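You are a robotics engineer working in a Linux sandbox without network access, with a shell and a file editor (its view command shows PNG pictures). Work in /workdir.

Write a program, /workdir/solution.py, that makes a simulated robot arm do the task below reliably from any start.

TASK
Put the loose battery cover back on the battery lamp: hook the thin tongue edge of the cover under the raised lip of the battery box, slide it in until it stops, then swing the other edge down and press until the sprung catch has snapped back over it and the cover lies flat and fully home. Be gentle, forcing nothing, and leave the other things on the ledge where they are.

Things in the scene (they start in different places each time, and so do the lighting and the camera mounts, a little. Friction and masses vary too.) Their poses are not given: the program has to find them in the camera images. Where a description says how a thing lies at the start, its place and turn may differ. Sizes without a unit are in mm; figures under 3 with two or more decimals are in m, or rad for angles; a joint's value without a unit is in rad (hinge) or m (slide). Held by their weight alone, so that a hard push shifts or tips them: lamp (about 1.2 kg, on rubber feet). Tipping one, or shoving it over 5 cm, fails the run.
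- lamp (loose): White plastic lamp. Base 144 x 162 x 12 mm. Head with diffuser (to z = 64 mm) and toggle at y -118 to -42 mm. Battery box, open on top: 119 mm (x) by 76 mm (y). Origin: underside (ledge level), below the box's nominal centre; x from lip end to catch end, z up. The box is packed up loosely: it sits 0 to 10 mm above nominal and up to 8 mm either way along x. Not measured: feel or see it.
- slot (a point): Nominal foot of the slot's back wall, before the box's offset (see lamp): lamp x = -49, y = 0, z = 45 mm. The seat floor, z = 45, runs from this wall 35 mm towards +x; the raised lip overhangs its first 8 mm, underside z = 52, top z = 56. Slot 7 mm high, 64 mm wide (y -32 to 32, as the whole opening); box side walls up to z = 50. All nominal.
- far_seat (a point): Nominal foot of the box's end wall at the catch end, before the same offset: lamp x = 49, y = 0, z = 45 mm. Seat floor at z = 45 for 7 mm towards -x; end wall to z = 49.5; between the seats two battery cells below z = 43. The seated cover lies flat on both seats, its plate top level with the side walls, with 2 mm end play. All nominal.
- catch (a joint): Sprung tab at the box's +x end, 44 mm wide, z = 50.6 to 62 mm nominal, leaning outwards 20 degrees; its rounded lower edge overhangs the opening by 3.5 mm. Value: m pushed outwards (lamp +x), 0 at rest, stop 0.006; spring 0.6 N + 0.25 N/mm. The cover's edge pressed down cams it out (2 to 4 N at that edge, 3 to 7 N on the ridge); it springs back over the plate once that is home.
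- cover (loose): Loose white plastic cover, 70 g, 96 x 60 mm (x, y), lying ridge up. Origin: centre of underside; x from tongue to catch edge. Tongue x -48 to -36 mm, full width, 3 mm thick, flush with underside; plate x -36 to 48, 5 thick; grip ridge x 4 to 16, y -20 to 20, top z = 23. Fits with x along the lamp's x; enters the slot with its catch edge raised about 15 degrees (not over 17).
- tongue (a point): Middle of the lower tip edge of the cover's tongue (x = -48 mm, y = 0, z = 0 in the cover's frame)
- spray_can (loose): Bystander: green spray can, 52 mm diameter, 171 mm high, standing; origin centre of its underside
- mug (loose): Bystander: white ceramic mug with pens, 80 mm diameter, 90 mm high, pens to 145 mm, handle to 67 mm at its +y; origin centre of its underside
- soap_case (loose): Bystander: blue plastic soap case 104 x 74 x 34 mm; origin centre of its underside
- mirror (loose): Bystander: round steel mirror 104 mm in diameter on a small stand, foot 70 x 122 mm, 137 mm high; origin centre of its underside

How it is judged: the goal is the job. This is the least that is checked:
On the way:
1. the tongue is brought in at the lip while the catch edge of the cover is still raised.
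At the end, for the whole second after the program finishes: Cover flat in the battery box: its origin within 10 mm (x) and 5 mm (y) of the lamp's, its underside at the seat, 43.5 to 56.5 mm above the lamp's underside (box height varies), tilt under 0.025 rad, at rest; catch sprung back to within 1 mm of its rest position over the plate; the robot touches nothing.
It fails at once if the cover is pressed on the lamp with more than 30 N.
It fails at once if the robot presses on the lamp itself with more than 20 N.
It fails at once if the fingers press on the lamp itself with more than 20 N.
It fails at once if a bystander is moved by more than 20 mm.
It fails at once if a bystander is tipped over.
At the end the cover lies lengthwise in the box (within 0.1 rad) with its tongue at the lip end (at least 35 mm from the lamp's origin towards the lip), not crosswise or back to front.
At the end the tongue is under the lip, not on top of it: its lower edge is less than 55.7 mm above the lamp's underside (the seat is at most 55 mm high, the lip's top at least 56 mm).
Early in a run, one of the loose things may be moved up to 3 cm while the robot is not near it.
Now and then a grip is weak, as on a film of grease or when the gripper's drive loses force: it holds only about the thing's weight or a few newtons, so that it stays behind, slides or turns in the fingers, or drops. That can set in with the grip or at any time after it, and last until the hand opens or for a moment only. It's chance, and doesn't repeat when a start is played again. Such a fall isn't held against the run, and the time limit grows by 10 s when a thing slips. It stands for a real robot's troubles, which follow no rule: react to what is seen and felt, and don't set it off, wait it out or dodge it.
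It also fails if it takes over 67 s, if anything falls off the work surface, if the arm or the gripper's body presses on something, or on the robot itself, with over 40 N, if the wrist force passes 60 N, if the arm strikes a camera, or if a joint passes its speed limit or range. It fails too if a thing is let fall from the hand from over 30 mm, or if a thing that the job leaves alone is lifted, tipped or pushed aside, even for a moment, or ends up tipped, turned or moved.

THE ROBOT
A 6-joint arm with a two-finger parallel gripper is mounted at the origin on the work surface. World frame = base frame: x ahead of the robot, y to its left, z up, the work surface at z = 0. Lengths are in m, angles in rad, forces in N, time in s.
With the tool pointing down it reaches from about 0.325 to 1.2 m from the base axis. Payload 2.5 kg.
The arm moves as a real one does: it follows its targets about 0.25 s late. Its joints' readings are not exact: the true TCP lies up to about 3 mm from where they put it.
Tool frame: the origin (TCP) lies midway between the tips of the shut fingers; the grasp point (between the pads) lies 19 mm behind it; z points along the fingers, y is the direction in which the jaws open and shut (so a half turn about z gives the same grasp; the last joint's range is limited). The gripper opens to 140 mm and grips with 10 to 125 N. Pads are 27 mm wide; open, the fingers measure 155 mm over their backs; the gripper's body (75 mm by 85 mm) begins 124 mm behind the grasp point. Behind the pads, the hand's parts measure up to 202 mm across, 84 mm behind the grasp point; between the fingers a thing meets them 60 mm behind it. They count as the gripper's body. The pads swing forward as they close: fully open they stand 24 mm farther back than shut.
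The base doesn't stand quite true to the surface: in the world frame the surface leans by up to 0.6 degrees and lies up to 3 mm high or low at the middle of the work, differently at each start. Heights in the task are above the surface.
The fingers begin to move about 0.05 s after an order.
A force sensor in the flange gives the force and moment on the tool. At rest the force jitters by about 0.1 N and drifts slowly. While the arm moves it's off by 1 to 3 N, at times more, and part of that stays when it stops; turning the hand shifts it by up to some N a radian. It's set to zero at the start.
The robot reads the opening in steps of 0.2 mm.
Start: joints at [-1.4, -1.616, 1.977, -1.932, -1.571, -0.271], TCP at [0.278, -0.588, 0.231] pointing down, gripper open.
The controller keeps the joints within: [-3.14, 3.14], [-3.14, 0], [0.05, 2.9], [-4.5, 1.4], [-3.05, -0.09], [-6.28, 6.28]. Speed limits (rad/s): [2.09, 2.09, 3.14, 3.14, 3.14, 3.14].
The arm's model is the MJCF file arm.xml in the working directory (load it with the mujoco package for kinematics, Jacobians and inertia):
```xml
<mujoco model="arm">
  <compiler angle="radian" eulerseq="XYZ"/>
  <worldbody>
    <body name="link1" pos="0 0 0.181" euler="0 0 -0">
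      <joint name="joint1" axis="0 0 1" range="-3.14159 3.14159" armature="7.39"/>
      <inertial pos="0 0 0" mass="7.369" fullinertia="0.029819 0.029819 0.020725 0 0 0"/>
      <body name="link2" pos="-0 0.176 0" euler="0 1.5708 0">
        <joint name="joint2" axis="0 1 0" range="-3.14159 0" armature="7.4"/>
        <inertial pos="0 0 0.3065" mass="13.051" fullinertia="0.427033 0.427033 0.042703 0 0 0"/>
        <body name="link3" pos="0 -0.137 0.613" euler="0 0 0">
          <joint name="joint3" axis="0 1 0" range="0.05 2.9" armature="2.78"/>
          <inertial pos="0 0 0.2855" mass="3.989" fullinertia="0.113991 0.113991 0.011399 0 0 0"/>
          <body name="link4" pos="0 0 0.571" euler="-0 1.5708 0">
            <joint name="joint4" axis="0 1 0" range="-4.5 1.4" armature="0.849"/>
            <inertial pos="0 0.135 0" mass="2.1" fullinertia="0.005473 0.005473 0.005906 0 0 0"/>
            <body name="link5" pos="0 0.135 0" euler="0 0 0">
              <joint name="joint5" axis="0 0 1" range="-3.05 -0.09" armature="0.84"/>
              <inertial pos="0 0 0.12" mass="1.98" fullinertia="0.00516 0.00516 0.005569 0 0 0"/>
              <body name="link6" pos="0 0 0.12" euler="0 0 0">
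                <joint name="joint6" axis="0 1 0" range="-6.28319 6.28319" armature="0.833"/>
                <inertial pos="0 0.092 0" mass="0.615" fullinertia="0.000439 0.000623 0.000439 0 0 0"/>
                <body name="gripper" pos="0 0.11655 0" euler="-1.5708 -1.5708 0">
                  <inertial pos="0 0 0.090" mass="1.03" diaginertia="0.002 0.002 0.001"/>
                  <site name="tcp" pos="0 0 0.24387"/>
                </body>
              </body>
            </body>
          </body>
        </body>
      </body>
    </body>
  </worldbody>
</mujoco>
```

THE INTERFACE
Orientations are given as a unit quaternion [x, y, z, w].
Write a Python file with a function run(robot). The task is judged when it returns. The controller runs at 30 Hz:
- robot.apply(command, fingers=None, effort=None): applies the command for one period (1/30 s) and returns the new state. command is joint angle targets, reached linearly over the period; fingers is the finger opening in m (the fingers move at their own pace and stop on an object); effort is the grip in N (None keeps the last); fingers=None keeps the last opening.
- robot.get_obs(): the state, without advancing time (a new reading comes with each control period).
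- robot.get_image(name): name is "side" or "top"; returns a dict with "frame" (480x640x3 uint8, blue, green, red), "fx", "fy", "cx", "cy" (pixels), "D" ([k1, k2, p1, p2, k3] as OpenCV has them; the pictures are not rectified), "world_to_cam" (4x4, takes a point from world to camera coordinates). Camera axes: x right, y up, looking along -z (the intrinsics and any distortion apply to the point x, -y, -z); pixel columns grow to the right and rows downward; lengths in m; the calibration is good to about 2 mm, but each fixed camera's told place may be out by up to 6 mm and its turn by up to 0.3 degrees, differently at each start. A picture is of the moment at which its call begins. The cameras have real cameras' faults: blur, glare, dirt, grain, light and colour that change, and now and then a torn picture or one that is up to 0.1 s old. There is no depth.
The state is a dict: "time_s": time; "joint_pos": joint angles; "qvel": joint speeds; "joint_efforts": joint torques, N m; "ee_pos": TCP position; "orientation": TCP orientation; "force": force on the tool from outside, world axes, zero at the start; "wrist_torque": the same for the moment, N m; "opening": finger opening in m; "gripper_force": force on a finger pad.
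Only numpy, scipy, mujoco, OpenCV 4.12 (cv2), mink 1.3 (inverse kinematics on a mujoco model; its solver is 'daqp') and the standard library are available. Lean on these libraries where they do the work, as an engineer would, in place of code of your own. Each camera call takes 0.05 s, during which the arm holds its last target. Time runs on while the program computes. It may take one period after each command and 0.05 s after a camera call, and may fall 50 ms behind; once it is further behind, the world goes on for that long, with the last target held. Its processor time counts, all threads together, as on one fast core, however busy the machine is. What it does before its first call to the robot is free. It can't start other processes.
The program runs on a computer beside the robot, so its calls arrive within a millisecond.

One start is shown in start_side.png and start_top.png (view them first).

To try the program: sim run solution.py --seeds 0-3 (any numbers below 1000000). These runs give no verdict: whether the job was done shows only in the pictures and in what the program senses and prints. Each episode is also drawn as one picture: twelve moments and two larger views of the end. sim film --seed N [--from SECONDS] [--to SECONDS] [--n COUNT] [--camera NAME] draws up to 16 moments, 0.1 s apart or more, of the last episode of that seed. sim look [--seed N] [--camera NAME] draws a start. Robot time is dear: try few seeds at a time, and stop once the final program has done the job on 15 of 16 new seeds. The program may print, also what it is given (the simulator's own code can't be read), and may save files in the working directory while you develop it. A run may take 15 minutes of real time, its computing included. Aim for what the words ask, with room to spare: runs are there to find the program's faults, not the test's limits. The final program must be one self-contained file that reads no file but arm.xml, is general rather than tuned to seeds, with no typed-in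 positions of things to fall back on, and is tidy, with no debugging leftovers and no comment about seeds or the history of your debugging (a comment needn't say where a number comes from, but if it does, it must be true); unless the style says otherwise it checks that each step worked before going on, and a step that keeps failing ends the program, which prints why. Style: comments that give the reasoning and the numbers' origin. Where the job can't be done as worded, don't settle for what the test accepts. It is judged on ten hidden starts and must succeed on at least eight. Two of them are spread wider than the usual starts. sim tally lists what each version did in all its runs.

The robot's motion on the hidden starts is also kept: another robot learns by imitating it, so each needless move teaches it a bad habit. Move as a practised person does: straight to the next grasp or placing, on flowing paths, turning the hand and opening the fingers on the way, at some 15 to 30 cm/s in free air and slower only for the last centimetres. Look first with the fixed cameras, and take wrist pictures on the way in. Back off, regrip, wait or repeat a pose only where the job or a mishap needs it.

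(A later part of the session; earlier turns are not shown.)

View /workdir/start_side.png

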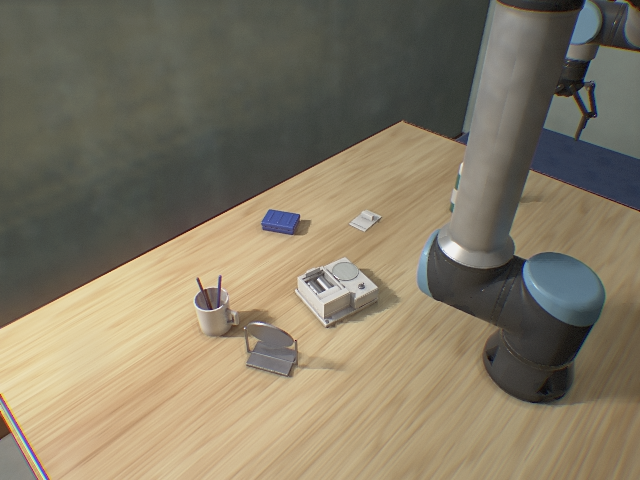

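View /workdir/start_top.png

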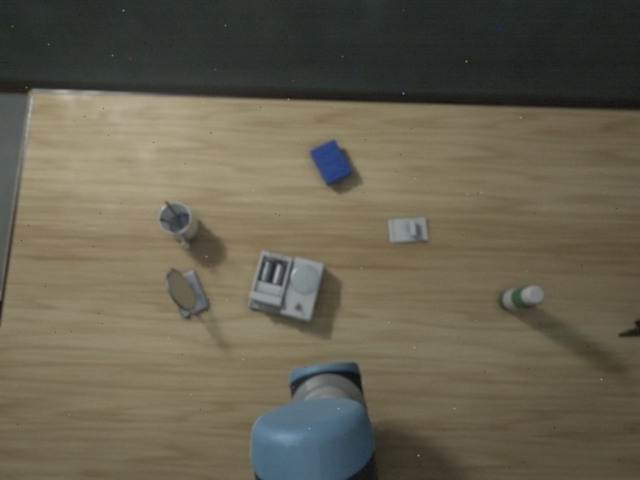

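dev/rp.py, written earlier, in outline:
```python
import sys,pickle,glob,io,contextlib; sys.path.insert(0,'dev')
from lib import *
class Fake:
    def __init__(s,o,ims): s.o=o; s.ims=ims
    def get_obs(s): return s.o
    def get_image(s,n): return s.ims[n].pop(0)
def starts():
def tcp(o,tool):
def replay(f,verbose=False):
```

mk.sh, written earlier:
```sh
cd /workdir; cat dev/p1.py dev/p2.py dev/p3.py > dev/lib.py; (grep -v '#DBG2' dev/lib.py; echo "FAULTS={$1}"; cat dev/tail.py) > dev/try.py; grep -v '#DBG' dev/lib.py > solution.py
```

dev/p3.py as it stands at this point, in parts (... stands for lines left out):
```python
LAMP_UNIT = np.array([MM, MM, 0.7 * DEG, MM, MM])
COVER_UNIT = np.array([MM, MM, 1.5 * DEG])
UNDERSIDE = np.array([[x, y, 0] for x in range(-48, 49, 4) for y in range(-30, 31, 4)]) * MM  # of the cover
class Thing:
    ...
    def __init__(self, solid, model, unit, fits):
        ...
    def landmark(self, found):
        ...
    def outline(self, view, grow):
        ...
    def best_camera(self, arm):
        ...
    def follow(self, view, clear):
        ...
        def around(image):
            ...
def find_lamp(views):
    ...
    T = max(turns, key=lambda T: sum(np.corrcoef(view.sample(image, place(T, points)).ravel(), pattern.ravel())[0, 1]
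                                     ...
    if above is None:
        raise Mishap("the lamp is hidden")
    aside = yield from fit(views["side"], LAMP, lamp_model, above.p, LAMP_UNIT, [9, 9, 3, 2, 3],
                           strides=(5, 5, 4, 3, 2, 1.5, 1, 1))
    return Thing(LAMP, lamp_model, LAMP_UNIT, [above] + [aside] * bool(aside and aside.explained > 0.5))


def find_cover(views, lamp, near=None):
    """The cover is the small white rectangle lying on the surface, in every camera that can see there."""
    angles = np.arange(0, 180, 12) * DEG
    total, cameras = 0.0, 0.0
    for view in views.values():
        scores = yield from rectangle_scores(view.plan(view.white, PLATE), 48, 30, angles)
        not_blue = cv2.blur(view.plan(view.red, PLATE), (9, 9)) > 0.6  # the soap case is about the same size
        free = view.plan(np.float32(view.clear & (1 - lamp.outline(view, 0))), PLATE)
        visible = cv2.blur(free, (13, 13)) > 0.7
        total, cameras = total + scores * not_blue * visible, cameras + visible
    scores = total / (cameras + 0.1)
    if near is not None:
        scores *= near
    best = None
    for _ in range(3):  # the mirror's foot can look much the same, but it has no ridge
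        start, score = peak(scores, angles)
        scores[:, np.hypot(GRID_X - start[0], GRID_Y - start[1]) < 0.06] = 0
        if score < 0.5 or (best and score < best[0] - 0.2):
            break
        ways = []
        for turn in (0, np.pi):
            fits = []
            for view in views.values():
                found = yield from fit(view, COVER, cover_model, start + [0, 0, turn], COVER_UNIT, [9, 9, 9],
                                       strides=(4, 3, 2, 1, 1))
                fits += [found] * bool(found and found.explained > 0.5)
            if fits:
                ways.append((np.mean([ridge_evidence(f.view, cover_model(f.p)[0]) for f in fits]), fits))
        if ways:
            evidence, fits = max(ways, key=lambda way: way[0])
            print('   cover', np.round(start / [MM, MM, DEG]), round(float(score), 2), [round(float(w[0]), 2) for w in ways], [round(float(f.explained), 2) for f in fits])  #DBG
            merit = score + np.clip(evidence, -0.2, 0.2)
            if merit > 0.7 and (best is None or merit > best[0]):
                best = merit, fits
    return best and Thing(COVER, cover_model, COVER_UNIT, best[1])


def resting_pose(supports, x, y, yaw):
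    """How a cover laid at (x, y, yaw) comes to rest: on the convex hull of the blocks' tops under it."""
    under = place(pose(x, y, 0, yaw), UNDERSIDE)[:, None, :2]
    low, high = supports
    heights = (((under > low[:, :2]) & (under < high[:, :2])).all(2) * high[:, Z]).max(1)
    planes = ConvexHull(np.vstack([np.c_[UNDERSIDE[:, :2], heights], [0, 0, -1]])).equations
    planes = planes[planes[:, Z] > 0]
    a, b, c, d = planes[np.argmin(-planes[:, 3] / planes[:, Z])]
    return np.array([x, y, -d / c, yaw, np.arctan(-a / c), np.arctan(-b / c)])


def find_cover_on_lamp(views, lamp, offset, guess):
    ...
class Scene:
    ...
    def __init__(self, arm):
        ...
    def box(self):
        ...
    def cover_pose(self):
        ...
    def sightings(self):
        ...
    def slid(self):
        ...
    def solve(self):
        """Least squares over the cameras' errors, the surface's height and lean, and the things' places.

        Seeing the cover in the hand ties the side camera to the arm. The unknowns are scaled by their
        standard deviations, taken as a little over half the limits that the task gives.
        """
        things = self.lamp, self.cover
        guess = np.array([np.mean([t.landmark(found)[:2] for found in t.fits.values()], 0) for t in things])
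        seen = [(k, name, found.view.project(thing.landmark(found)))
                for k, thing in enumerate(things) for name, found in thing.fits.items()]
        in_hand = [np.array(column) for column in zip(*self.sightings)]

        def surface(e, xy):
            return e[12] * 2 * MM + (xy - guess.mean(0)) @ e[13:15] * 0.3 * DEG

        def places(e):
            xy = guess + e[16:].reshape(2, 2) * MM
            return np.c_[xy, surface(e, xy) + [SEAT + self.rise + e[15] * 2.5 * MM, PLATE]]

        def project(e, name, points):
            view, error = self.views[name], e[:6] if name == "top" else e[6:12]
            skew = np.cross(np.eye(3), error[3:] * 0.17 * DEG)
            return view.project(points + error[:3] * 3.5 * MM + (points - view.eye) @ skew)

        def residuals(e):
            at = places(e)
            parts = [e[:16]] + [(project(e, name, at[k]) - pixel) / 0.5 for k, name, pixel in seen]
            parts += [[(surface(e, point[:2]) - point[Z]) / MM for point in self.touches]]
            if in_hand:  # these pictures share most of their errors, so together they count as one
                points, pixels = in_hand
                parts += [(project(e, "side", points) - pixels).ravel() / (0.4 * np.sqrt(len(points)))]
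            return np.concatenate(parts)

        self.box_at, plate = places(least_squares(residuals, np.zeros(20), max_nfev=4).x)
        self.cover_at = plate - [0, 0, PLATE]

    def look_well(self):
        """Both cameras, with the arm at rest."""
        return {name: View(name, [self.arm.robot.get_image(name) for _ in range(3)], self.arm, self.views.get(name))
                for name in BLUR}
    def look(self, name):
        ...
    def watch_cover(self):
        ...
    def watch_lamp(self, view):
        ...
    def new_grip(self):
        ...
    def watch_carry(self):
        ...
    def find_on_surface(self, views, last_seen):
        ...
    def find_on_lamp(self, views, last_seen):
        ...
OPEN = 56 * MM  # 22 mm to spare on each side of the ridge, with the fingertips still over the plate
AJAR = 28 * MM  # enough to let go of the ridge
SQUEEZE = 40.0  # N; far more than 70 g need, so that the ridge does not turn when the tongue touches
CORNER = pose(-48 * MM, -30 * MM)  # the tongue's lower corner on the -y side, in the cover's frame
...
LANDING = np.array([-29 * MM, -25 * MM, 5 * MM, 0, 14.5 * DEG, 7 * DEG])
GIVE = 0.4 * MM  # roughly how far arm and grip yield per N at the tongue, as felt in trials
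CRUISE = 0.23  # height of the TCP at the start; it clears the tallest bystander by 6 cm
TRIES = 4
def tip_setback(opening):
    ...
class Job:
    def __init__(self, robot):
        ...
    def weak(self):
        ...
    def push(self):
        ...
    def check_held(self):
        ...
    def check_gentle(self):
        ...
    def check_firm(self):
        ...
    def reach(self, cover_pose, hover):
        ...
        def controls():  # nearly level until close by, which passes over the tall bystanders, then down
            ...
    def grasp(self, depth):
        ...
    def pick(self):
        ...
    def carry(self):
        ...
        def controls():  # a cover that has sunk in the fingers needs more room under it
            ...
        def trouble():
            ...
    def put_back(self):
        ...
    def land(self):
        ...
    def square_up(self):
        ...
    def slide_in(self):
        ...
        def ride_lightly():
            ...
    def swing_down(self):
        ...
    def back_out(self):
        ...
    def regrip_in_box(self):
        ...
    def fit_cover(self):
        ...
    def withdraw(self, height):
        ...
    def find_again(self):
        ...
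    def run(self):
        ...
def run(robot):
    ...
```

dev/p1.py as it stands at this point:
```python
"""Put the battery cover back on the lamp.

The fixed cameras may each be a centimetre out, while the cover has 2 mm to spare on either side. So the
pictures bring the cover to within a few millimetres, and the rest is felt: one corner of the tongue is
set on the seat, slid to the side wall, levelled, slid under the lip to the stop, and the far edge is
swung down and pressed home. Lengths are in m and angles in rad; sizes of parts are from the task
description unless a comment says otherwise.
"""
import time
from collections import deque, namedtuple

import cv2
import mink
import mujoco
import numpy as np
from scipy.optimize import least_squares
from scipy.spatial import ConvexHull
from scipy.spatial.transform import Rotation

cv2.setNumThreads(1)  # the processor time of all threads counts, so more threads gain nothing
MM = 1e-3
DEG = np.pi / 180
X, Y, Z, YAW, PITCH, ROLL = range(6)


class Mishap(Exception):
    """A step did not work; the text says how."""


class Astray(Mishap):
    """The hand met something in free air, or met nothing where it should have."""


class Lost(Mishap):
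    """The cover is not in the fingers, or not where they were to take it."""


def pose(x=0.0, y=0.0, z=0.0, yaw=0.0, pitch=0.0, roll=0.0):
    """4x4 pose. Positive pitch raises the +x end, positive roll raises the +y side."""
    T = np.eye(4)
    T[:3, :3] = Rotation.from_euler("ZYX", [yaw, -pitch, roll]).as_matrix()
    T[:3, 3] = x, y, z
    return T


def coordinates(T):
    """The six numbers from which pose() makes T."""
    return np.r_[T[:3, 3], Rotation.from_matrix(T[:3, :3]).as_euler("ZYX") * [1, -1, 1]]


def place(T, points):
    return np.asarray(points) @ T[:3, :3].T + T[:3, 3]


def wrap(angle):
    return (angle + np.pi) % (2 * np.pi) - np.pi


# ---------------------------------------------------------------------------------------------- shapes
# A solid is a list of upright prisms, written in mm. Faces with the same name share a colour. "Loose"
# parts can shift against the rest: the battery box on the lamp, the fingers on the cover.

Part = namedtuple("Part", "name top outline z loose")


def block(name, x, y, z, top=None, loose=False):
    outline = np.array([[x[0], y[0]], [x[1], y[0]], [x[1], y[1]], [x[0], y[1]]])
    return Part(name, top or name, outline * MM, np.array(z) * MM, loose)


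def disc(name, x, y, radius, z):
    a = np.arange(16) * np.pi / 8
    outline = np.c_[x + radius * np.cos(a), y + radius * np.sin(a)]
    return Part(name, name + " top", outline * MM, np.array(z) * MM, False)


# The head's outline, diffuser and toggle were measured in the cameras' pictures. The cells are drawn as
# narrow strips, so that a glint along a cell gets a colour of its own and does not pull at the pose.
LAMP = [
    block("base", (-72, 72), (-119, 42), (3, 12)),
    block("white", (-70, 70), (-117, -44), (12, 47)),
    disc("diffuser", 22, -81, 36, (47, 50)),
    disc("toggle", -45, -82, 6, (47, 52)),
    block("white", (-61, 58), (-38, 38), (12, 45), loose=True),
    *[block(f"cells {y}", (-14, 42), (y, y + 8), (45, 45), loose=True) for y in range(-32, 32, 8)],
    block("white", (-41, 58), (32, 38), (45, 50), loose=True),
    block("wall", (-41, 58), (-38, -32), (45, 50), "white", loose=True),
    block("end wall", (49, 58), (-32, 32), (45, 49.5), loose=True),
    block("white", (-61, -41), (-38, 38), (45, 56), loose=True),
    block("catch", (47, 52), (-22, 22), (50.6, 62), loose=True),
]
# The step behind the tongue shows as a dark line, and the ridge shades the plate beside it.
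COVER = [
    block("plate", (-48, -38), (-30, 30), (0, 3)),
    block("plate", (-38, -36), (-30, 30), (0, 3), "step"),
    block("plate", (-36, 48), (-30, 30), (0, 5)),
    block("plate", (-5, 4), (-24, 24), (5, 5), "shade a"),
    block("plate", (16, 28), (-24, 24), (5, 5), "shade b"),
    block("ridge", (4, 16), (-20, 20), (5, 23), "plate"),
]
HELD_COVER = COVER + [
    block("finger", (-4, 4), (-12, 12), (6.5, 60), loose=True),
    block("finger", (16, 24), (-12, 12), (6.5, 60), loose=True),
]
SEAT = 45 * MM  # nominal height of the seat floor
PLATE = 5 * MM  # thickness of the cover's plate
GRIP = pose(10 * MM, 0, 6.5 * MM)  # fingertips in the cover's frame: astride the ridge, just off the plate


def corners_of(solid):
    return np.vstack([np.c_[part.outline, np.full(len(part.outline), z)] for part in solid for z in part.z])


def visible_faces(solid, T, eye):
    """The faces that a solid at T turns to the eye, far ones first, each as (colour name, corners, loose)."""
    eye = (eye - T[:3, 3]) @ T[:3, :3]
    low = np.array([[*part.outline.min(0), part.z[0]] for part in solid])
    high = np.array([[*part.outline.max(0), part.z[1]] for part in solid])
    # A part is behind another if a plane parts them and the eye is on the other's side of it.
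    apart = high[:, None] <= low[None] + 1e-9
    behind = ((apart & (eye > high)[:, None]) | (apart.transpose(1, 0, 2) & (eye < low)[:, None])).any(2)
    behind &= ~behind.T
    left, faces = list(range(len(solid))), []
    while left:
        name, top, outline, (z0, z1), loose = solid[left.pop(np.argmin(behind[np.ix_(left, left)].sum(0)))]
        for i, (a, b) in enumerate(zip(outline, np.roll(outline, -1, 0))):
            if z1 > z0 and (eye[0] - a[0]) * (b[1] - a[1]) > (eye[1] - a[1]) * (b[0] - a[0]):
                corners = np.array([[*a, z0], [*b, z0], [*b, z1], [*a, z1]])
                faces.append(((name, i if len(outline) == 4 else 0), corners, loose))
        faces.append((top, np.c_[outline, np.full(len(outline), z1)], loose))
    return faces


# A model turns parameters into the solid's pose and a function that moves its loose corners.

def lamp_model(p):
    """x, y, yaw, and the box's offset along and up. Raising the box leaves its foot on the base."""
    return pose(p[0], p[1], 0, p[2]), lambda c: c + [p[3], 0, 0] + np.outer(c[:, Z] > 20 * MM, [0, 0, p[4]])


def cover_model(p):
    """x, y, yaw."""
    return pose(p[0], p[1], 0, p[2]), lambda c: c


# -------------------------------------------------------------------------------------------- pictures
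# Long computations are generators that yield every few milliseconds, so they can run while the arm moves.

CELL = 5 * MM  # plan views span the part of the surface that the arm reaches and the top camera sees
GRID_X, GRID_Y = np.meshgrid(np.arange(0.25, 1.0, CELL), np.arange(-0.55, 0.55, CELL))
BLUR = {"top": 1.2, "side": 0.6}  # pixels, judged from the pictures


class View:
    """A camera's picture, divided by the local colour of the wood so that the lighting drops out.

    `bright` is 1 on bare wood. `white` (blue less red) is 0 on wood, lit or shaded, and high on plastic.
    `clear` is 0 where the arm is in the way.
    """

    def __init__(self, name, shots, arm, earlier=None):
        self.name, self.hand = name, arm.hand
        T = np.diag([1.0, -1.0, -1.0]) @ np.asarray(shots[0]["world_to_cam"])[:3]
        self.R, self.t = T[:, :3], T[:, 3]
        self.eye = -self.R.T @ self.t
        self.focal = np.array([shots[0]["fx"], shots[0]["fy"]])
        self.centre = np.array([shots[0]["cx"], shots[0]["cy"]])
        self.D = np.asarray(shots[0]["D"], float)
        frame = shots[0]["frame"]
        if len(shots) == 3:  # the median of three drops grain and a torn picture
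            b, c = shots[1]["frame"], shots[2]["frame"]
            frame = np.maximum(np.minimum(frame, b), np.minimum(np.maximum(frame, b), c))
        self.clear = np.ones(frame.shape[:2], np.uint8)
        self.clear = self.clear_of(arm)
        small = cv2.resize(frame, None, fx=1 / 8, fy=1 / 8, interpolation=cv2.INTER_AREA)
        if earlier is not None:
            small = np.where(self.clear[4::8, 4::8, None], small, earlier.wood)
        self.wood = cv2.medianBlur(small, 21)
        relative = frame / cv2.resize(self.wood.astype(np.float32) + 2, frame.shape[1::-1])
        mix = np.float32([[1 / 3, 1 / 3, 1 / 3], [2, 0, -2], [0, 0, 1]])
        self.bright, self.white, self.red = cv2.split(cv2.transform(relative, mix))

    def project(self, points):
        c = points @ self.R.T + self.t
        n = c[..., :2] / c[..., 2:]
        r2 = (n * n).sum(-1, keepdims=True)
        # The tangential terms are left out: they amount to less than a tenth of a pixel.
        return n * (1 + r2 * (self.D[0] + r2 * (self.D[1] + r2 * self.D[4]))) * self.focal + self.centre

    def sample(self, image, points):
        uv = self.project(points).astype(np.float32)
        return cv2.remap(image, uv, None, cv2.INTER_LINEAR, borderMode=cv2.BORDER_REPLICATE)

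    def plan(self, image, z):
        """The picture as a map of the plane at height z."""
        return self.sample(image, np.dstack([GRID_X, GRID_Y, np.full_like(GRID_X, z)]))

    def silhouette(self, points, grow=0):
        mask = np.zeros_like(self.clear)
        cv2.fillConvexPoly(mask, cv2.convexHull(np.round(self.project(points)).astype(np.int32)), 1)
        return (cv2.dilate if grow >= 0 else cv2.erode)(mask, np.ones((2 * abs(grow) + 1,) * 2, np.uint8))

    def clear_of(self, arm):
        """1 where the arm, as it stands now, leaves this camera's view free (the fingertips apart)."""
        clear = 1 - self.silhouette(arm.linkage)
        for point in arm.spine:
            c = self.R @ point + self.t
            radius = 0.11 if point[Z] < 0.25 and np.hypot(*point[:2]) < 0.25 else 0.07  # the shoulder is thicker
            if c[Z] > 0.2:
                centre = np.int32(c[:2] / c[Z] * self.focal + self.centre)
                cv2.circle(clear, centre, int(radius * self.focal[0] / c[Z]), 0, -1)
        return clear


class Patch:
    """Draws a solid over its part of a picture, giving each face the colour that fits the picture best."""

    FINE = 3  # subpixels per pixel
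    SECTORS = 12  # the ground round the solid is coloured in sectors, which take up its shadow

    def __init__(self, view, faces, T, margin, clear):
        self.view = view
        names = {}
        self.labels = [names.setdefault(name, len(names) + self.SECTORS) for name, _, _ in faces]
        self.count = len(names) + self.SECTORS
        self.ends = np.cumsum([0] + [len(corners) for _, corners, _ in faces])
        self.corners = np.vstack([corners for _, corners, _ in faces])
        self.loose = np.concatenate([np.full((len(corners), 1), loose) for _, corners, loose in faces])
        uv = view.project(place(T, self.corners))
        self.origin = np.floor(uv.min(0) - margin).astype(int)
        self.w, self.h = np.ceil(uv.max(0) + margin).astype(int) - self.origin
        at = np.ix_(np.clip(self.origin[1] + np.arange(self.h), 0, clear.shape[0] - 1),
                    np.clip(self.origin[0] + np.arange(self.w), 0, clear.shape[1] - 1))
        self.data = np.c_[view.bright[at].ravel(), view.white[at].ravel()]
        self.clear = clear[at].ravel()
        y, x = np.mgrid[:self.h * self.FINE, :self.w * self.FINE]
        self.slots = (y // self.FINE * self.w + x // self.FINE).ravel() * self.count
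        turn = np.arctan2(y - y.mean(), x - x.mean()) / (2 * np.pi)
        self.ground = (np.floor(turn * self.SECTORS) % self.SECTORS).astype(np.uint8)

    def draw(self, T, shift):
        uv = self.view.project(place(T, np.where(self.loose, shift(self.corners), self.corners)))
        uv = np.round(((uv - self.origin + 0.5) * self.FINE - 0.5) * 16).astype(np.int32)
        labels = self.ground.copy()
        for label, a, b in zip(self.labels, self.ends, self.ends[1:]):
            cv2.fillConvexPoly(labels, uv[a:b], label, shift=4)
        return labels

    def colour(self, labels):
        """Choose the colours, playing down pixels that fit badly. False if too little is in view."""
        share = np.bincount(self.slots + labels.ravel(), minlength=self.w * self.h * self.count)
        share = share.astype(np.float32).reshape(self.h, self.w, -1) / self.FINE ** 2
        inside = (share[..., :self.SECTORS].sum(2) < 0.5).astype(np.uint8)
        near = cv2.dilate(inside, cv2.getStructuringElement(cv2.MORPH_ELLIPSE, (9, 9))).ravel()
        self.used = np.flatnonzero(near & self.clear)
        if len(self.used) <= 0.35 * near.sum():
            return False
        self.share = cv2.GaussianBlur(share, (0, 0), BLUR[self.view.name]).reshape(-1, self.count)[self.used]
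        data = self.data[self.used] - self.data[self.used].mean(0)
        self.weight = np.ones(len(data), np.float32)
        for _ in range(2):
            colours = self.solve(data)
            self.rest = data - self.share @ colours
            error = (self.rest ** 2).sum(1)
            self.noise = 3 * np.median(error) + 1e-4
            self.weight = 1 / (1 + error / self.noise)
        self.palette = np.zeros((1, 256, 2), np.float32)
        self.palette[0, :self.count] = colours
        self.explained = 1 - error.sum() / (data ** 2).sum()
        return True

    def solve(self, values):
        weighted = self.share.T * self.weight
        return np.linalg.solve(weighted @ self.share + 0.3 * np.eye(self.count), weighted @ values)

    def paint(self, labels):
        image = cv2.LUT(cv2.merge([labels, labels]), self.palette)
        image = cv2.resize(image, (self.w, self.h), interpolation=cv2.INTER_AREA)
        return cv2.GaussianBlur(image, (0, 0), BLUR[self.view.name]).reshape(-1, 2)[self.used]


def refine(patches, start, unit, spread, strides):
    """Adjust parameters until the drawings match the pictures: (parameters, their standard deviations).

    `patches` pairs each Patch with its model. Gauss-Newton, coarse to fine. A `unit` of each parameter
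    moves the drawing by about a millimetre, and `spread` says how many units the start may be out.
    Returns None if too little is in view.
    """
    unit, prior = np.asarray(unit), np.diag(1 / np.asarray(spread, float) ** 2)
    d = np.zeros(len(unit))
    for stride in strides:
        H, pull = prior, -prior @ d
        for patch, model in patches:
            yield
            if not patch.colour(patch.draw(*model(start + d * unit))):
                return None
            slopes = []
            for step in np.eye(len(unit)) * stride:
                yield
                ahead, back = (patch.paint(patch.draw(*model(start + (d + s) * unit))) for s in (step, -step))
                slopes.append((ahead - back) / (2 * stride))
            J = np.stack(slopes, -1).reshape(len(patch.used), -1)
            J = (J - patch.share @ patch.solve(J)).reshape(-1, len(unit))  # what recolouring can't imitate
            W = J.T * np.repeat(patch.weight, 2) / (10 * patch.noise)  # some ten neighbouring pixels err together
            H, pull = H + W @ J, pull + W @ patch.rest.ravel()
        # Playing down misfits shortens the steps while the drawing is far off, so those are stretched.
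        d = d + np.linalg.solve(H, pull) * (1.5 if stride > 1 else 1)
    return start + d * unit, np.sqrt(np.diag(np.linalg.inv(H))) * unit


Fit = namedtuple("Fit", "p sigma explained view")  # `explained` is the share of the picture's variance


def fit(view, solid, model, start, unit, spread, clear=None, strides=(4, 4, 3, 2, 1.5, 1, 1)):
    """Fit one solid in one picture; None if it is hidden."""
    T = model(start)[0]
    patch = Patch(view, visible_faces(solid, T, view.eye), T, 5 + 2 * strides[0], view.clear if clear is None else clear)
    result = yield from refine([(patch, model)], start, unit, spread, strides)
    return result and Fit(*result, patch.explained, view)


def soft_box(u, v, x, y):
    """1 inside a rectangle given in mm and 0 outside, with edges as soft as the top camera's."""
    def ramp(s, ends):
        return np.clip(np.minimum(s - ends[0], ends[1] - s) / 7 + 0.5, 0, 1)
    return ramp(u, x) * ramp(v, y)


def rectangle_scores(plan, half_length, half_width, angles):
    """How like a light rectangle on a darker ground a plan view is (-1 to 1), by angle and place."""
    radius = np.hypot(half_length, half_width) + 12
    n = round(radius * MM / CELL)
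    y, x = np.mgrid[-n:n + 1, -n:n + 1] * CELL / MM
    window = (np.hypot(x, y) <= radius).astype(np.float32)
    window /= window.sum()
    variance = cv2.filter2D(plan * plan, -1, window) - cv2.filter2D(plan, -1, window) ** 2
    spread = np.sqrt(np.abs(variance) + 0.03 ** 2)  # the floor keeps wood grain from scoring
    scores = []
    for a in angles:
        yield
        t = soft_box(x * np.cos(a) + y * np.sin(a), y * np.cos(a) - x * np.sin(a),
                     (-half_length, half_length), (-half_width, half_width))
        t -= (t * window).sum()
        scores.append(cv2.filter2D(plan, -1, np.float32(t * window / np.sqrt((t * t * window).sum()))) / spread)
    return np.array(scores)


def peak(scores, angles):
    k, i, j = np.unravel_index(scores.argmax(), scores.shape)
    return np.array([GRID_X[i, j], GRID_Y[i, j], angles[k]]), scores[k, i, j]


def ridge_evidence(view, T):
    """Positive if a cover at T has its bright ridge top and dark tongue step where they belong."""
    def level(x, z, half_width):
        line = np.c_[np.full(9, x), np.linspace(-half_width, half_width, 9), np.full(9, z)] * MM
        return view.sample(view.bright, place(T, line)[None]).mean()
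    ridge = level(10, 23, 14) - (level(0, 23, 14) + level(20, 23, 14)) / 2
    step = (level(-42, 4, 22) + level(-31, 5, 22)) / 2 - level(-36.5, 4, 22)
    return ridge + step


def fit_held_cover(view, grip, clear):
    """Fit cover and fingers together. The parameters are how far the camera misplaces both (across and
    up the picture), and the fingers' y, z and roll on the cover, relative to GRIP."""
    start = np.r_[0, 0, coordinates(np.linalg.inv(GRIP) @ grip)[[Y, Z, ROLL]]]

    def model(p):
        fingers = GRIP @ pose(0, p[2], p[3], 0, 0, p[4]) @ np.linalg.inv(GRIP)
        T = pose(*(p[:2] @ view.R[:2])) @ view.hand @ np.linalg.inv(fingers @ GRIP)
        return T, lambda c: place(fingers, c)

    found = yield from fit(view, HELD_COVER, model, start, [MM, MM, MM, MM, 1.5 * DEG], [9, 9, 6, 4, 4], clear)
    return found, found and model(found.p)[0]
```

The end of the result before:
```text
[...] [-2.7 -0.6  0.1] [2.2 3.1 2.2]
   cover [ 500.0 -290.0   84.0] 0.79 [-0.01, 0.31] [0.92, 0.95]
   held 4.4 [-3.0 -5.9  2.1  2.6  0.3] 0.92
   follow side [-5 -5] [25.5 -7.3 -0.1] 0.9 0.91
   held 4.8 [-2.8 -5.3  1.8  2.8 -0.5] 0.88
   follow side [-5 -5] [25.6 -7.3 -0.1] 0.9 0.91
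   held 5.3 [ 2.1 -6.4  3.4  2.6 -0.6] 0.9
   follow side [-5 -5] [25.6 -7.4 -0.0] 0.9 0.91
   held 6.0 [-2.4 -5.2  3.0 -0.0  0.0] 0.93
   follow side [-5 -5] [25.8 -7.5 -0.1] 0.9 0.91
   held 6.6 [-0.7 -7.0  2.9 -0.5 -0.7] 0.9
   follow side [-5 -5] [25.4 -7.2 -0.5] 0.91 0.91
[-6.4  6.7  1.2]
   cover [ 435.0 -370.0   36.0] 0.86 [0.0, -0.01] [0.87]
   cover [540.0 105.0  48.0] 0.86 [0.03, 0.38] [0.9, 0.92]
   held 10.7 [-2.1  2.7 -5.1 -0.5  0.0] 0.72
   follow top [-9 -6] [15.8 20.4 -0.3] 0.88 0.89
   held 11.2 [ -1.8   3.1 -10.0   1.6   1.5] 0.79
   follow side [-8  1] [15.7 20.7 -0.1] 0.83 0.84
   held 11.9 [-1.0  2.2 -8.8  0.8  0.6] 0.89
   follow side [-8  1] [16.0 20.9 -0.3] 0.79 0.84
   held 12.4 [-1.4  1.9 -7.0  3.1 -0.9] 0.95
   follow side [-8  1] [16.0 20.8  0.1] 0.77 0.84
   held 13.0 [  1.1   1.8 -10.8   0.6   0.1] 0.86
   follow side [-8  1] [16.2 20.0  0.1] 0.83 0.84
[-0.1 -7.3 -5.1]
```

```bash
cd /workdir; python - <<'E'
def rep(s,a,b):
    assert s.count(a)==1,(s.count(a),a); return s.replace(a,b)
s=open('dev/p3.py').read()
s=rep(s,"        self.box_at, plate = places(least_squares(residuals, np.zeros(20), max_nfev=4).x)\n","""        nominal = np.zeros(20)  # the errors are so small that the problem is linear
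        slopes = approx_fprime(nominal, residuals, 1e-3)
        self.box_at, plate = places(np.linalg.lstsq(slopes, -residuals(nominal), rcond=None)[0])
""")
a=s.index('def find_cover(');b=s.index('def resting_pose')
s=s[:a]+'''def find_cover(views, lamp, near=True):
    """The cover is the small white rectangle with a ridge that every camera able to see the spot shows
    lying on the surface. `near` masks the part of the plan to search. None if there is none."""
    angles = np.arange(0, 180, 12) * DEG
    maps, total, cameras = {}, 0.0, 0.0
    for name, view in views.items():
        scores = yield from rectangle_scores(view.plan(view.white, PLATE), 48, 30, angles)
        not_blue = cv2.blur(view.plan(view.red, PLATE), (9, 9)) > 0.6  # the soap case is about the same size
        free = view.plan(np.float32(view.clear & (1 - lamp.outline(view, 0))), PLATE)
        visible = cv2.blur(free, (13, 13)) > 0.7
        maps[name] = scores * not_blue * visible
        # Each camera may be 10 mm out, so its scores are spread that far before they are added.
        total, cameras = total + maximum_filter(maps[name], (1, 5, 5)), cameras + visible
    total = total / (np.maximum(cameras, 1) + 0.2) * near  # two cameras agreeing count for more than one
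    best_merit, best = 0.0, None
    for _ in range(4):
        middle, score = peak(total, angles)
        distance = np.hypot(GRID_X - middle[0], GRID_Y - middle[1])
        total[:, distance < 0.06] = 0
        if score < 0.45 or score + 0.2 < best_merit:
            break
        around = (distance < 0.022) & (np.abs(wrap(2 * (angles - middle[2]))) < 30 * DEG)[:, None, None]
        starts = {name: peak(maps[name] * around, angles) for name in views}
        for turn in (0, np.pi):
            fits = []
            for name, (start, own_score) in starts.items():
                if own_score > 0.45:
                    start = np.r_[start[:2], middle[2] + turn]
                    found = yield from fit(views[name], COVER, cover_model, start, COVER_UNIT, [9, 9, 9],
                                           strides=(4, 3, 2, 1, 1))
                    fits += [found] * bool(found and found.explained > 0.6)
            if not fits:
                continue
            # In trials the cover the right way round had evidence of 0.15 or more. The mirror's foot
            # fits as well but has no ridge, and the can and the mug fit badly.
            evidence = np.mean([ridge_evidence(f.view, cover_model(f.p)[0]) for f in fits])
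            explained = np.mean([f.explained for f in fits])
            merit = score + 0.2 * np.tanh(evidence / 0.2) + explained - 1
            print('   cover', np.round(middle / [MM, MM, DEG]), 'sc %.2f ev %.2f ex %.2f merit %.2f' % (score, evidence, explained, merit), len(fits))  #DBG
            if evidence > 0.06 and explained > 0.72 and merit > best_merit:
                best_merit, best = merit, Thing(COVER, cover_model, COVER_UNIT, fits)
    return best


'''+s[b:]
open('dev/p3.py','w').write(s)
s=open('dev/p1.py').read()
s=rep(s,"from scipy.optimize import least_squares","from scipy.ndimage import maximum_filter\nfrom scipy.optimize import approx_fprime")
open('dev/p1.py','w').write(s)
E
sh dev/mk.sh; cat > dev/vs.py <<'E'
import sys; sys.path.insert(0,'dev')
from rp import *
import re
for k,(o,i) in starts().items():
    A=Arm(Fake(o,i)); b=io.StringIO(); t=time.time()
    try:
        with contextlib.redirect_stdout(b): S=Scene(A)
    except Mishap as e: print(k,e,b.getvalue()); continue
    c=sorted([(float(re.search(r'merit (\S+)',l)[1]),l) for l in b.getvalue().splitlines()])[::-1]
    L=S.lamp.fits; C=S.cover.fits
    dl=(L['side'].p-L['top'].p)/[MM,MM,DEG,MM,MM] if len(L)>1 else np.zeros(5); dc=(C['side'].p-C['top'].p)/[MM,MM,DEG] if len(C)>1 else np.zeros(3)
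    print(k,c[0][1][9:],'| 2nd',c[1][1][c[1][1].index('ev'):] if len(c)>1 else '','| L',L['top'].p[:3]/[MM,MM,DEG],'%.2f %.2f'%(L['top'].explained,L['side'].explained if len(L)>1 else 0),dl[:3],dc,'%.1f'%(time.time()-t))
E
export OMP_NUM_THREADS=1 OPENBLAS_NUM_THREADS=1; python dev/rp.py | cut -c1-30 & python dev/vs.py > dev/vs.txt; wait; cat dev/vs.txt | tr -s ' '
```

```text
0.0156 [-1.6 -0.7 -0.2] lamp d
0.0303 [-3.9  1.5  0.7] lamp d
0.0336 [-2.0 -1.7 -2.9] lamp d
0.0392 [-2.3 -0.9  1.5] lamp d
0.0398 [ 0.5 -2.1 -0.5] lamp d
0.0452 [-3.7 -3.4  2.4] lamp d
0.0557 [-5.9  0.4  2.1] lamp d
0.0572 [-0.8  0.2 -1.6] lamp d
0.0608 [-0.5 -4.9 -4.2] lamp d
0.0857 [-1.7  1.0  1.9] lamp d
0.0932 [-4.9  3.5 -0.4] lamp d
0.0954 [-3.6 -1.1  0.6] lamp d
[-2.5 -0.7 -0.1] [1.8 2.2 1.9]
0.0799708 [590.0 245.0 144.0] sc 0.82 ev 0.33 ex 0.90 merit 0.91 2 | 2nd ev -0.04 ex 0.77 merit 0.56 2 | L [ 533.1 -205.8 23.1] 0.93 0.85 [-0.4 -8.3 0.6] [ 0.8 -9.6 0.9] 0.8
0.0556750 [ 570.0 -170.0 0.0] sc 0.86 ev 0.37 ex 0.97 merit 1.01 2 | 2nd ev -0.00 ex 0.91 merit 0.76 2 | L [573.9 120.4 -25.0] 0.92 0.81 [-10.7 3.8 -0.0] [-11.7 8.5 0.5] 0.7
0.0954972 [ 630.0 -100.0 120.0] sc 0.87 ev 0.27 ex 0.95 merit 1.00 2 | 2nd ev 0.05 ex 0.67 merit 0.79 2 | L [520.5 188.3 -20.9] 0.93 0.83 [ 0.6 4.1 -0.1] [-0.9 9.0 -0.7] 0.8
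0.0551922 [585.0 80.0 12.0] sc 0.86 ev 0.42 ex 0.95 merit 1.00 2 | 2nd ev 0.00 ex 0.86 merit 0.72 2 | L [534.4 -84.8 4.4] 0.90 0.85 [ 1.4 0.1 -0.3] [-0.2 2.9 -0.3] 0.6
0.0158996 [ 635.0 -165.0 48.0] sc 0.84 ev 0.32 ex 0.92 merit 0.95 2 | 2nd ev 0.07 ex 0.71 merit 0.73 1 | L [574.4 113.2 -21.7] 0.90 0.79 [0.8 3.5 0.5] [1.7 7.6 0.4] 0.7
0.0995969 [560.0 180.0 36.0] sc 0.84 ev 0.29 ex 0.93 merit 0.95 2 | 2nd ev -0.08 ex 0.78 merit 0.54 2 | L [ 555.0 -223.0 -10.6] 0.87 0.85 [ 1.4 3.0 -0.6] [1.7 1.0 0.6] 0.7
0.0263717 [ 570.0 -145.0 156.0] sc 0.87 ev 0.22 ex 0.95 merit 0.98 2 | 2nd ev 0.01 ex 0.89 merit 0.86 1 | L [484.1 261.7 -5.9] 0.90 0.79 [ 9.5 -2.4 -0.9] [ 5.1 0.1 -0.4] 0.8
0.0098812 [585.0 135.0 144.0] sc 0.86 ev 0.29 ex 0.95 merit 0.99 2 | 2nd ev -0.06 ex 0.90 merit 0.70 2 | L [595.4 -94.9 -13.8] 0.94 0.88 [3.6 4.9 0.2] [ 4.1 4.1 -0.4] 0.6
0.0846747 [ 525.0 -270.0 108.0] sc 0.86 ev 0.30 ex 0.93 merit 0.97 2 | 2nd ev 0.00 ex 0.92 merit 0.78 2 | L [507.7 270.1 15.4] 0.82 0.67 [-3.3 -5.9 -0.3] [-1.4 -3.6 0.2] 0.8
0.0752183 [645.0 95.0 48.0] sc 0.82 ev 0.27 ex 0.91 merit 0.90 2 | 2nd ev 0.02 ex 0.70 merit 0.59 1 | L [ 500.6 -152.0 14.4] 0.90 0.78 [-9.7 13.3 0.3] [-15.0 14.3 0.9] 0.7
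0.0347641 [ 590.0 -200.0 168.0] sc 0.85 ev 0.20 ex 0.96 merit 0.96 2 | 2nd ev -0.00 ex 0.89 merit 0.73 2 | L [584.4 229.0 -23.3] 0.92 0.85 [ 9.7 0.2 -0.3] [12.4 3.2 -1.0] 0.6
0.0252808 [ 465.0 -440.0 120.0] sc 1.08 ev -0.01 ex 0.90 merit 0.98 1 | 2nd ev -0.00 ex 0.90 merit 0.98 1 | L [526.4 129.3 -18.1] 0.93 0.86 [-3.2 7.0 0.2] [-0.8 12.5 0.4] 0.7
0.0619187 [665.0 130.0 156.0] sc 0.84 ev 0.31 ex 0.95 merit 0.97 2 | 2nd ev -0.02 ex 0.92 merit 0.74 2 | L [ 456.5 -113.7 0.6] 0.90 0.71 [21.7 -8.1 0.2] [ 29.3 -14.8 -0.1] 0.7
0.0713709 [ 430.0 -215.0 12.0] sc 1.18 ev 0.26 ex 0.96 merit 1.31 1 | 2nd ev -0.01 ex 0.95 merit 1.12 1 | L [532.8 221.4 10.0] 0.88 0.78 [-0.5 2.8 -0.6] [0.0 0.0 0.0] 0.7
0.1184876 [590.0 -95.0 156.0] sc 0.86 ev 0.43 ex 0.96 merit 1.02 2 | 2nd ev -0.07 ex 0.90 merit 0.69 2 | L [494.9 273.4 -16.6] 0.92 0.84 [3.2 9.4 0.1] [ 1.5 13.2 -0.5] 0.7
0.0703140 [ 505.0 -115.0 60.0] sc 0.84 ev 0.31 ex 0.86 merit 0.88 2 | 2nd ev 0.00 ex 0.86 merit 0.63 1 | L [539.8 111.2 -13.6] 0.90 0.87 [ 0.8 -16.5 -0.1] [ -0.3 -14.6 0.1] 0.8
0.0832394 [ 560.0 -155.0 132.0] sc 0.87 ev 0.31 ex 0.96 merit 1.02 2 | 2nd ev -0.03 ex 0.95 merit 0.79 2 | L [647.4 116.2 4.9] 0.94 0.87 [ 2.6 2.2 -0.1] [1.0 7.5 0.1] 0.6
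0.0765913 [ 620.0 -130.0 48.0] sc 0.86 ev 0.25 ex 0.92 merit 0.96 2 | 2nd ev -0.11 ex 0.89 merit 0.66 2 | L [567.9 198.0 -15.8] 0.90 0.81 [-3.4 -0.1 -0.2] [-4.0 4.2 -0.3] 0.6
0.0697587 [ 565.0 -260.0 120.0] sc 0.87 ev 0.31 ex 0.96 merit 1.02 2 | 2nd ev -0.05 ex 0.95 merit 0.77 2 | L [618.9 262.0 -8.9] 0.95 0.88 [ 1.7 -6.6 -0.4] [-0.7 -6.2 -0.4] 0.6
0.0372626 [ 480.0 -200.0 156.0] sc 0.86 ev 0.18 ex 0.95 merit 0.96 2 | 2nd ev 0.06 ex 0.92 merit 0.84 2 | L [574.3 229.4 -13.7] 0.92 0.86 [-6.3 1.8 -0.9] [-9.1 9.0 -0.0] 0.6
0.0374512 [610.0 -25.0 120.0] sc 0.83 ev 0.10 ex 0.70 merit 0.62 2 | 2nd ev 0.10 ex 0.91 merit 0.60 2 | L [549.5 139.0 4.2] 0.92 0.80 [8.1 4.9 0.0] [8.9 6.9 0.5] 0.8
0.0157977 [ 695.0 -100.0 84.0] sc 0.86 ev 0.21 ex 0.94 merit 0.96 2 | 2nd ev 0.06 ex 0.66 merit 0.80 2 | L [501.0 221.4 3.0] 0.92 0.88 [ 9.9 -4.5 -0.3] [10.4 -0.5 0.2] 0.7
0.0757674 [505.0 90.0 168.0] sc 0.87 ev 0.35 ex 0.96 merit 1.02 2 | 2nd ev -0.08 ex 0.93 merit 0.73 2 | L [ 555.7 -106.6 6.4] 0.92 0.90 [5.4 8.5 0.2] [ 4.2 11.3 0.5] 0.6
0.0437962 [540.0 125.0 84.0] sc 0.86 ev 0.24 ex 0.95 merit 0.98 2 | 2nd ev 0.01 ex 0.88 merit 0.75 2 | L [ 537.2 -172.2 -24.8] 0.91 0.84 [ 5.8 -3.7 -0.3] [4.5 1.2 0.2] 0.6
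0.0385356 [590.0 -10.0 120.0] sc 0.87 ev 0.19 ex 0.93 merit 0.94 2 | 2nd ev -0.05 ex 0.92 merit 0.74 2 | L [507.3 256.5 7.5] 0.92 0.78 [ 3.7 2.0 -0.2] [ 1.6 5.1 -0.6] 0.7
0.0291554 [465.0 130.0 156.0] sc 0.86 ev 0.38 ex 0.95 merit 0.99 2 | 2nd ev -0.12 ex 0.86 merit 0.61 2 | L [ 384.0 -283.5 14.3] 0.87 0.00 [0.0 0.0 0.0] [-4.5 5.5 -0.1] 0.4
0.0891402 [ 480.0 -260.0 96.0] sc 0.83 ev 0.18 ex 0.95 merit 0.92 2 | 2nd ev -0.03 ex 0.94 merit 0.74 2 | L [508.2 73.2 18.0] 0.91 0.85 [8.7 1.2 0.4] [ 8.8 6.2 -0.3] 0.5
0.0884562 [550.0 260.0 96.0] sc 0.86 ev 0.36 ex 0.96 merit 1.01 2 | 2nd ev -0.09 ex 0.89 merit 0.67 2 | L [562.6 -44.5 -4.6] 0.89 0.87 [ 0.6 -12.8 -0.8] [ 0.4 -12.4 -0.2] 0.4
-0.0122864 [440.0 -30.0 168.0] sc 0.82 ev 0.23 ex 0.83 merit 0.81 2 | 2nd ev -0.00 ex 0.81 merit 0.62 2 | L [461.5 179.9 21.2] 0.86 0.76 [11.5 3.9 0.1] [10.3 8.6 -0.5] 0.4
0.0561168 [ 655.0 -160.0 120.0] sc 0.86 ev 0.22 ex 0.95 merit 0.97 2 | 2nd ev 0.03 ex 0.94 merit 0.83 2 | L [533.7 147.2 5.6] 0.88 0.78 [-0.8 -6.9 0.9] [ 0.2 -11.8 -0.2] 0.5
0.0544771 [445.0 -55.0 60.0] sc 0.85 ev 0.27 ex 0.93 merit 0.95 2 | 2nd ev -0.02 ex 0.90 merit 0.73 2 | L [623.7 161.0 8.4] 0.90 0.80 [-0.6 -7.6 0.6] [ 1.1 -13.1 0.6] 0.5
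0.0389319 [540.0 -75.0 60.0] sc 0.85 ev 0.37 ex 0.93 merit 0.97 2 | 2nd ev -0.03 ex 0.87 merit 0.69 2 | L [533.3 150.3 7.5] 0.90 0.87 [-8.5 3.4 0.0] [-9.3 8.1 -0.3] 0.5
0.0898659 [645.0 225.0 120.0] sc 0.87 ev 0.32 ex 0.97 merit 1.02 2 | 2nd ev -0.09 ex 0.93 merit 0.71 2 | L [ 544.0 -176.9 25.5] 0.91 0.86 [-1.1 -0.1 -0.3] [ 0.0 -1.5 -0.6] 0.5
0.0208636 [610.0 160.0 72.0] sc 0.85 ev 0.50 ex 0.95 merit 0.99 2 | 2nd ev 0.00 ex 0.81 merit 0.67 1 | L [ 522.8 -179.8 21.5] 0.92 0.86 [-5.0 -3.3 -0.2] [-4.4 -6.6 -0.5] 0.5
0.0352259 [515.0 305.0 168.0] sc 0.88 ev 0.21 ex 0.95 merit 0.98 2 | 2nd ev 0.02 ex 0.89 merit 0.79 2 | L [ 588.7 -295.2 19.2] 0.91 0.84 [ 3.0 -1.4 -0.1] [ 2.2 3.5 -0.2] 0.4
0.0360064 [465.0 255.0 120.0] sc 0.87 ev 0.28 ex 0.95 merit 1.00 2 | 2nd ev 0.08 ex 0.92 merit 0.87 2 | L [ 457.1 -282.9 -9.4] 0.91 0.87 [ 2.5 -1.1 -0.4] [-0.0 -2.7 -0.1] 0.4
0.0601533 [ 460.0 -185.0 72.0] sc 0.85 ev 0.30 ex 0.96 merit 0.99 2 | 2nd ev 0.03 ex 0.91 merit 0.79 2 | L [445.3 217.8 9.0] 0.96 0.85 [ 3.5 -0.1 -0.1] [5.6 4.1 0.5] 0.4
0.0363822 [490.0 60.0 24.0] sc 0.86 ev 0.39 ex 0.93 merit 0.98 2 | 2nd ev 0.00 ex 0.83 merit 0.69 1 | L [632.5 -62.9 -19.5] 0.94 0.89 [-8.9 -1.8 -0.6] [-8.1 -1.3 0.1] 0.5
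0.0927092 [545.0 -25.0 12.0] sc 1.02 ev 0.31 ex 0.88 merit 1.08 2 | 2nd ev -0.05 ex 0.84 merit 0.80 2 | L [465.4 136.4 -14.0] 0.93 0.84 [ 0.1 -3.1 0.3] [-0.6 0.9 -3.1] 0.4
0.0332944 [ 570.0 -210.0 120.0] sc 0.88 ev 0.21 ex 0.93 merit 0.96 2 | 2nd ev -0.01 ex 0.90 merit 0.77 2 | L [625.5 188.9 17.3] 0.88 0.77 [-8.9 -2.0 0.1] [-10.9 4.3 0.0] 0.5
0.0471372 [ 490.0 -465.0 120.0] sc 1.23 ev 0.22 ex 0.81 merit 1.20 1 | 2nd ev 0.02 ex 0.81 merit 1.06 1 | L [ 539.5 -123.4 -6.4] 0.91 0.83 [ 2.1 -6.6 0.3] [0.0 0.0 0.0] 0.4
0.0637240 [ 520.0 -285.0 120.0] sc 0.88 ev 0.31 ex 0.95 merit 1.01 2 | 2nd ev -0.01 ex 0.94 merit 0.80 2 | L [539.9 56.0 -11.4] 0.90 0.87 [ 1.7 -4.2 -0.1] [ 1.3 -0.9 -0.1] 0.4
0.0494793 [ 615.0 -155.0 156.0] sc 0.87 ev 0.38 ex 0.96 merit 1.02 2 | 2nd ev 0.16 ex 0.65 merit 0.79 1 | L [649.4 113.3 -9.3] 0.90 0.85 [ 1.6 -7.9 -0.5] [ 2.3 -5.9 0.1] 0.5
0.0156 [545.0 150.0 0.0] sc 0.87 ev 0.28 ex 0.96 merit 1.02 2 | 2nd ev 0.01 ex 0.89 merit 0.84 1 | L [608.2 -72.2 5.3] 0.90 0.91 [ 4.8 -7.4 -0.4] [ 1.6 -2.7 -0.4] 0.5
0.0303 [ 460.0 -380.0 0.0] sc 1.19 ev -0.01 ex 0.90 merit 1.08 1 | 2nd ev -0.01 ex 0.90 merit 1.07 1 | L [540.3 292.8 -7.6] 0.95 0.82 [6.5 1.5 0.0] [ 3.7 11.3 -0.4] 0.6
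0.0336 [540.0 250.0 132.0] sc 0.81 ev 0.21 ex 0.94 merit 0.90 2 | 2nd ev 0.01 ex 0.88 merit 0.70 2 | L [ 530.3 -172.6 -1.7] 0.91 0.88 [ 6.5 0.2 -0.4] [3.9 2.0 0.4] 0.4
0.0392 [ 420.0 -225.0 60.0] sc 1.23 ev 0.28 ex 0.96 merit 1.37 2 | 2nd ev 0.01 ex 0.89 merit 1.13 2 | L [465.7 209.9 12.2] 0.93 0.79 [-1.6 11.4 0.1] [ 1.2 11.5 -0.4] 0.5
0.0398 [ 495.0 -130.0 120.0] sc 0.86 ev 0.17 ex 0.96 merit 0.96 2 | 2nd ev 0.04 ex 0.95 merit 0.85 2 | L [542.3 149.7 -19.2] 0.94 0.88 [-1.0 -0.3 0.8] [ 0.5 0.6 -0.2] 0.4
0.0452 [ 475.0 -145.0 48.0] sc 0.86 ev 0.22 ex 0.96 merit 0.98 2 | 2nd ev 0.05 ex 0.92 merit 0.84 2 | L [504.5 290.0 -23.3] 0.88 0.78 [ 1.9 9.0 -0.4] [ 2.0 15.0 0.5] 0.5
0.0557 [ 520.0 -140.0 48.0] sc 0.84 ev 0.25 ex 0.91 merit 0.92 2 | 2nd ev 0.05 ex 0.88 merit 0.76 2 | L [519.9 267.7 0.7] 0.93 0.85 [-10.0 -14.4 -0.1] [ -7.7 -13.8 0.7] 0.5
0.0572 [ 500.0 -265.0 96.0] sc 0.87 ev 0.26 ex 0.96 merit 1.00 2 | 2nd ev -0.01 ex 0.94 merit 0.80 2 | L [578.2 136.0 -10.0] 0.95 0.90 [ -4.5 -12.3 0.0] [-4.3 -8.6 -0.1] 0.5
0.0608 [535.0 100.0 48.0] sc 0.84 ev 0.38 ex 0.91 merit 0.94 2 | 2nd ev 0.03 ex 0.81 merit 0.68 2 | L [ 615.2 -221.6 18.5] 0.89 0.84 [-3.2 -2.0 -0.4] [-5.7 -2.2 -0.5] 0.6
0.0857 [505.0 145.0 0.0] sc 0.86 ev 0.42 ex 0.95 merit 1.01 2 | 2nd ev -0.07 ex 0.89 merit 0.68 2 | L [ 472.2 -161.5 -8.3] 0.85 0.85 [ 0.8 13.0 -0.6] [-0.6 14.2 -0.1] 0.7
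0.0932 [ 495.0 -295.0 84.0] sc 0.86 ev 0.31 ex 0.93 merit 0.98 2 | 2nd ev -0.01 ex 0.90 merit 0.75 2 | L [565.8 73.4 8.4] 0.91 0.91 [11.7 -0.5 0.1] [12.6 1.4 0.1] 0.5
```

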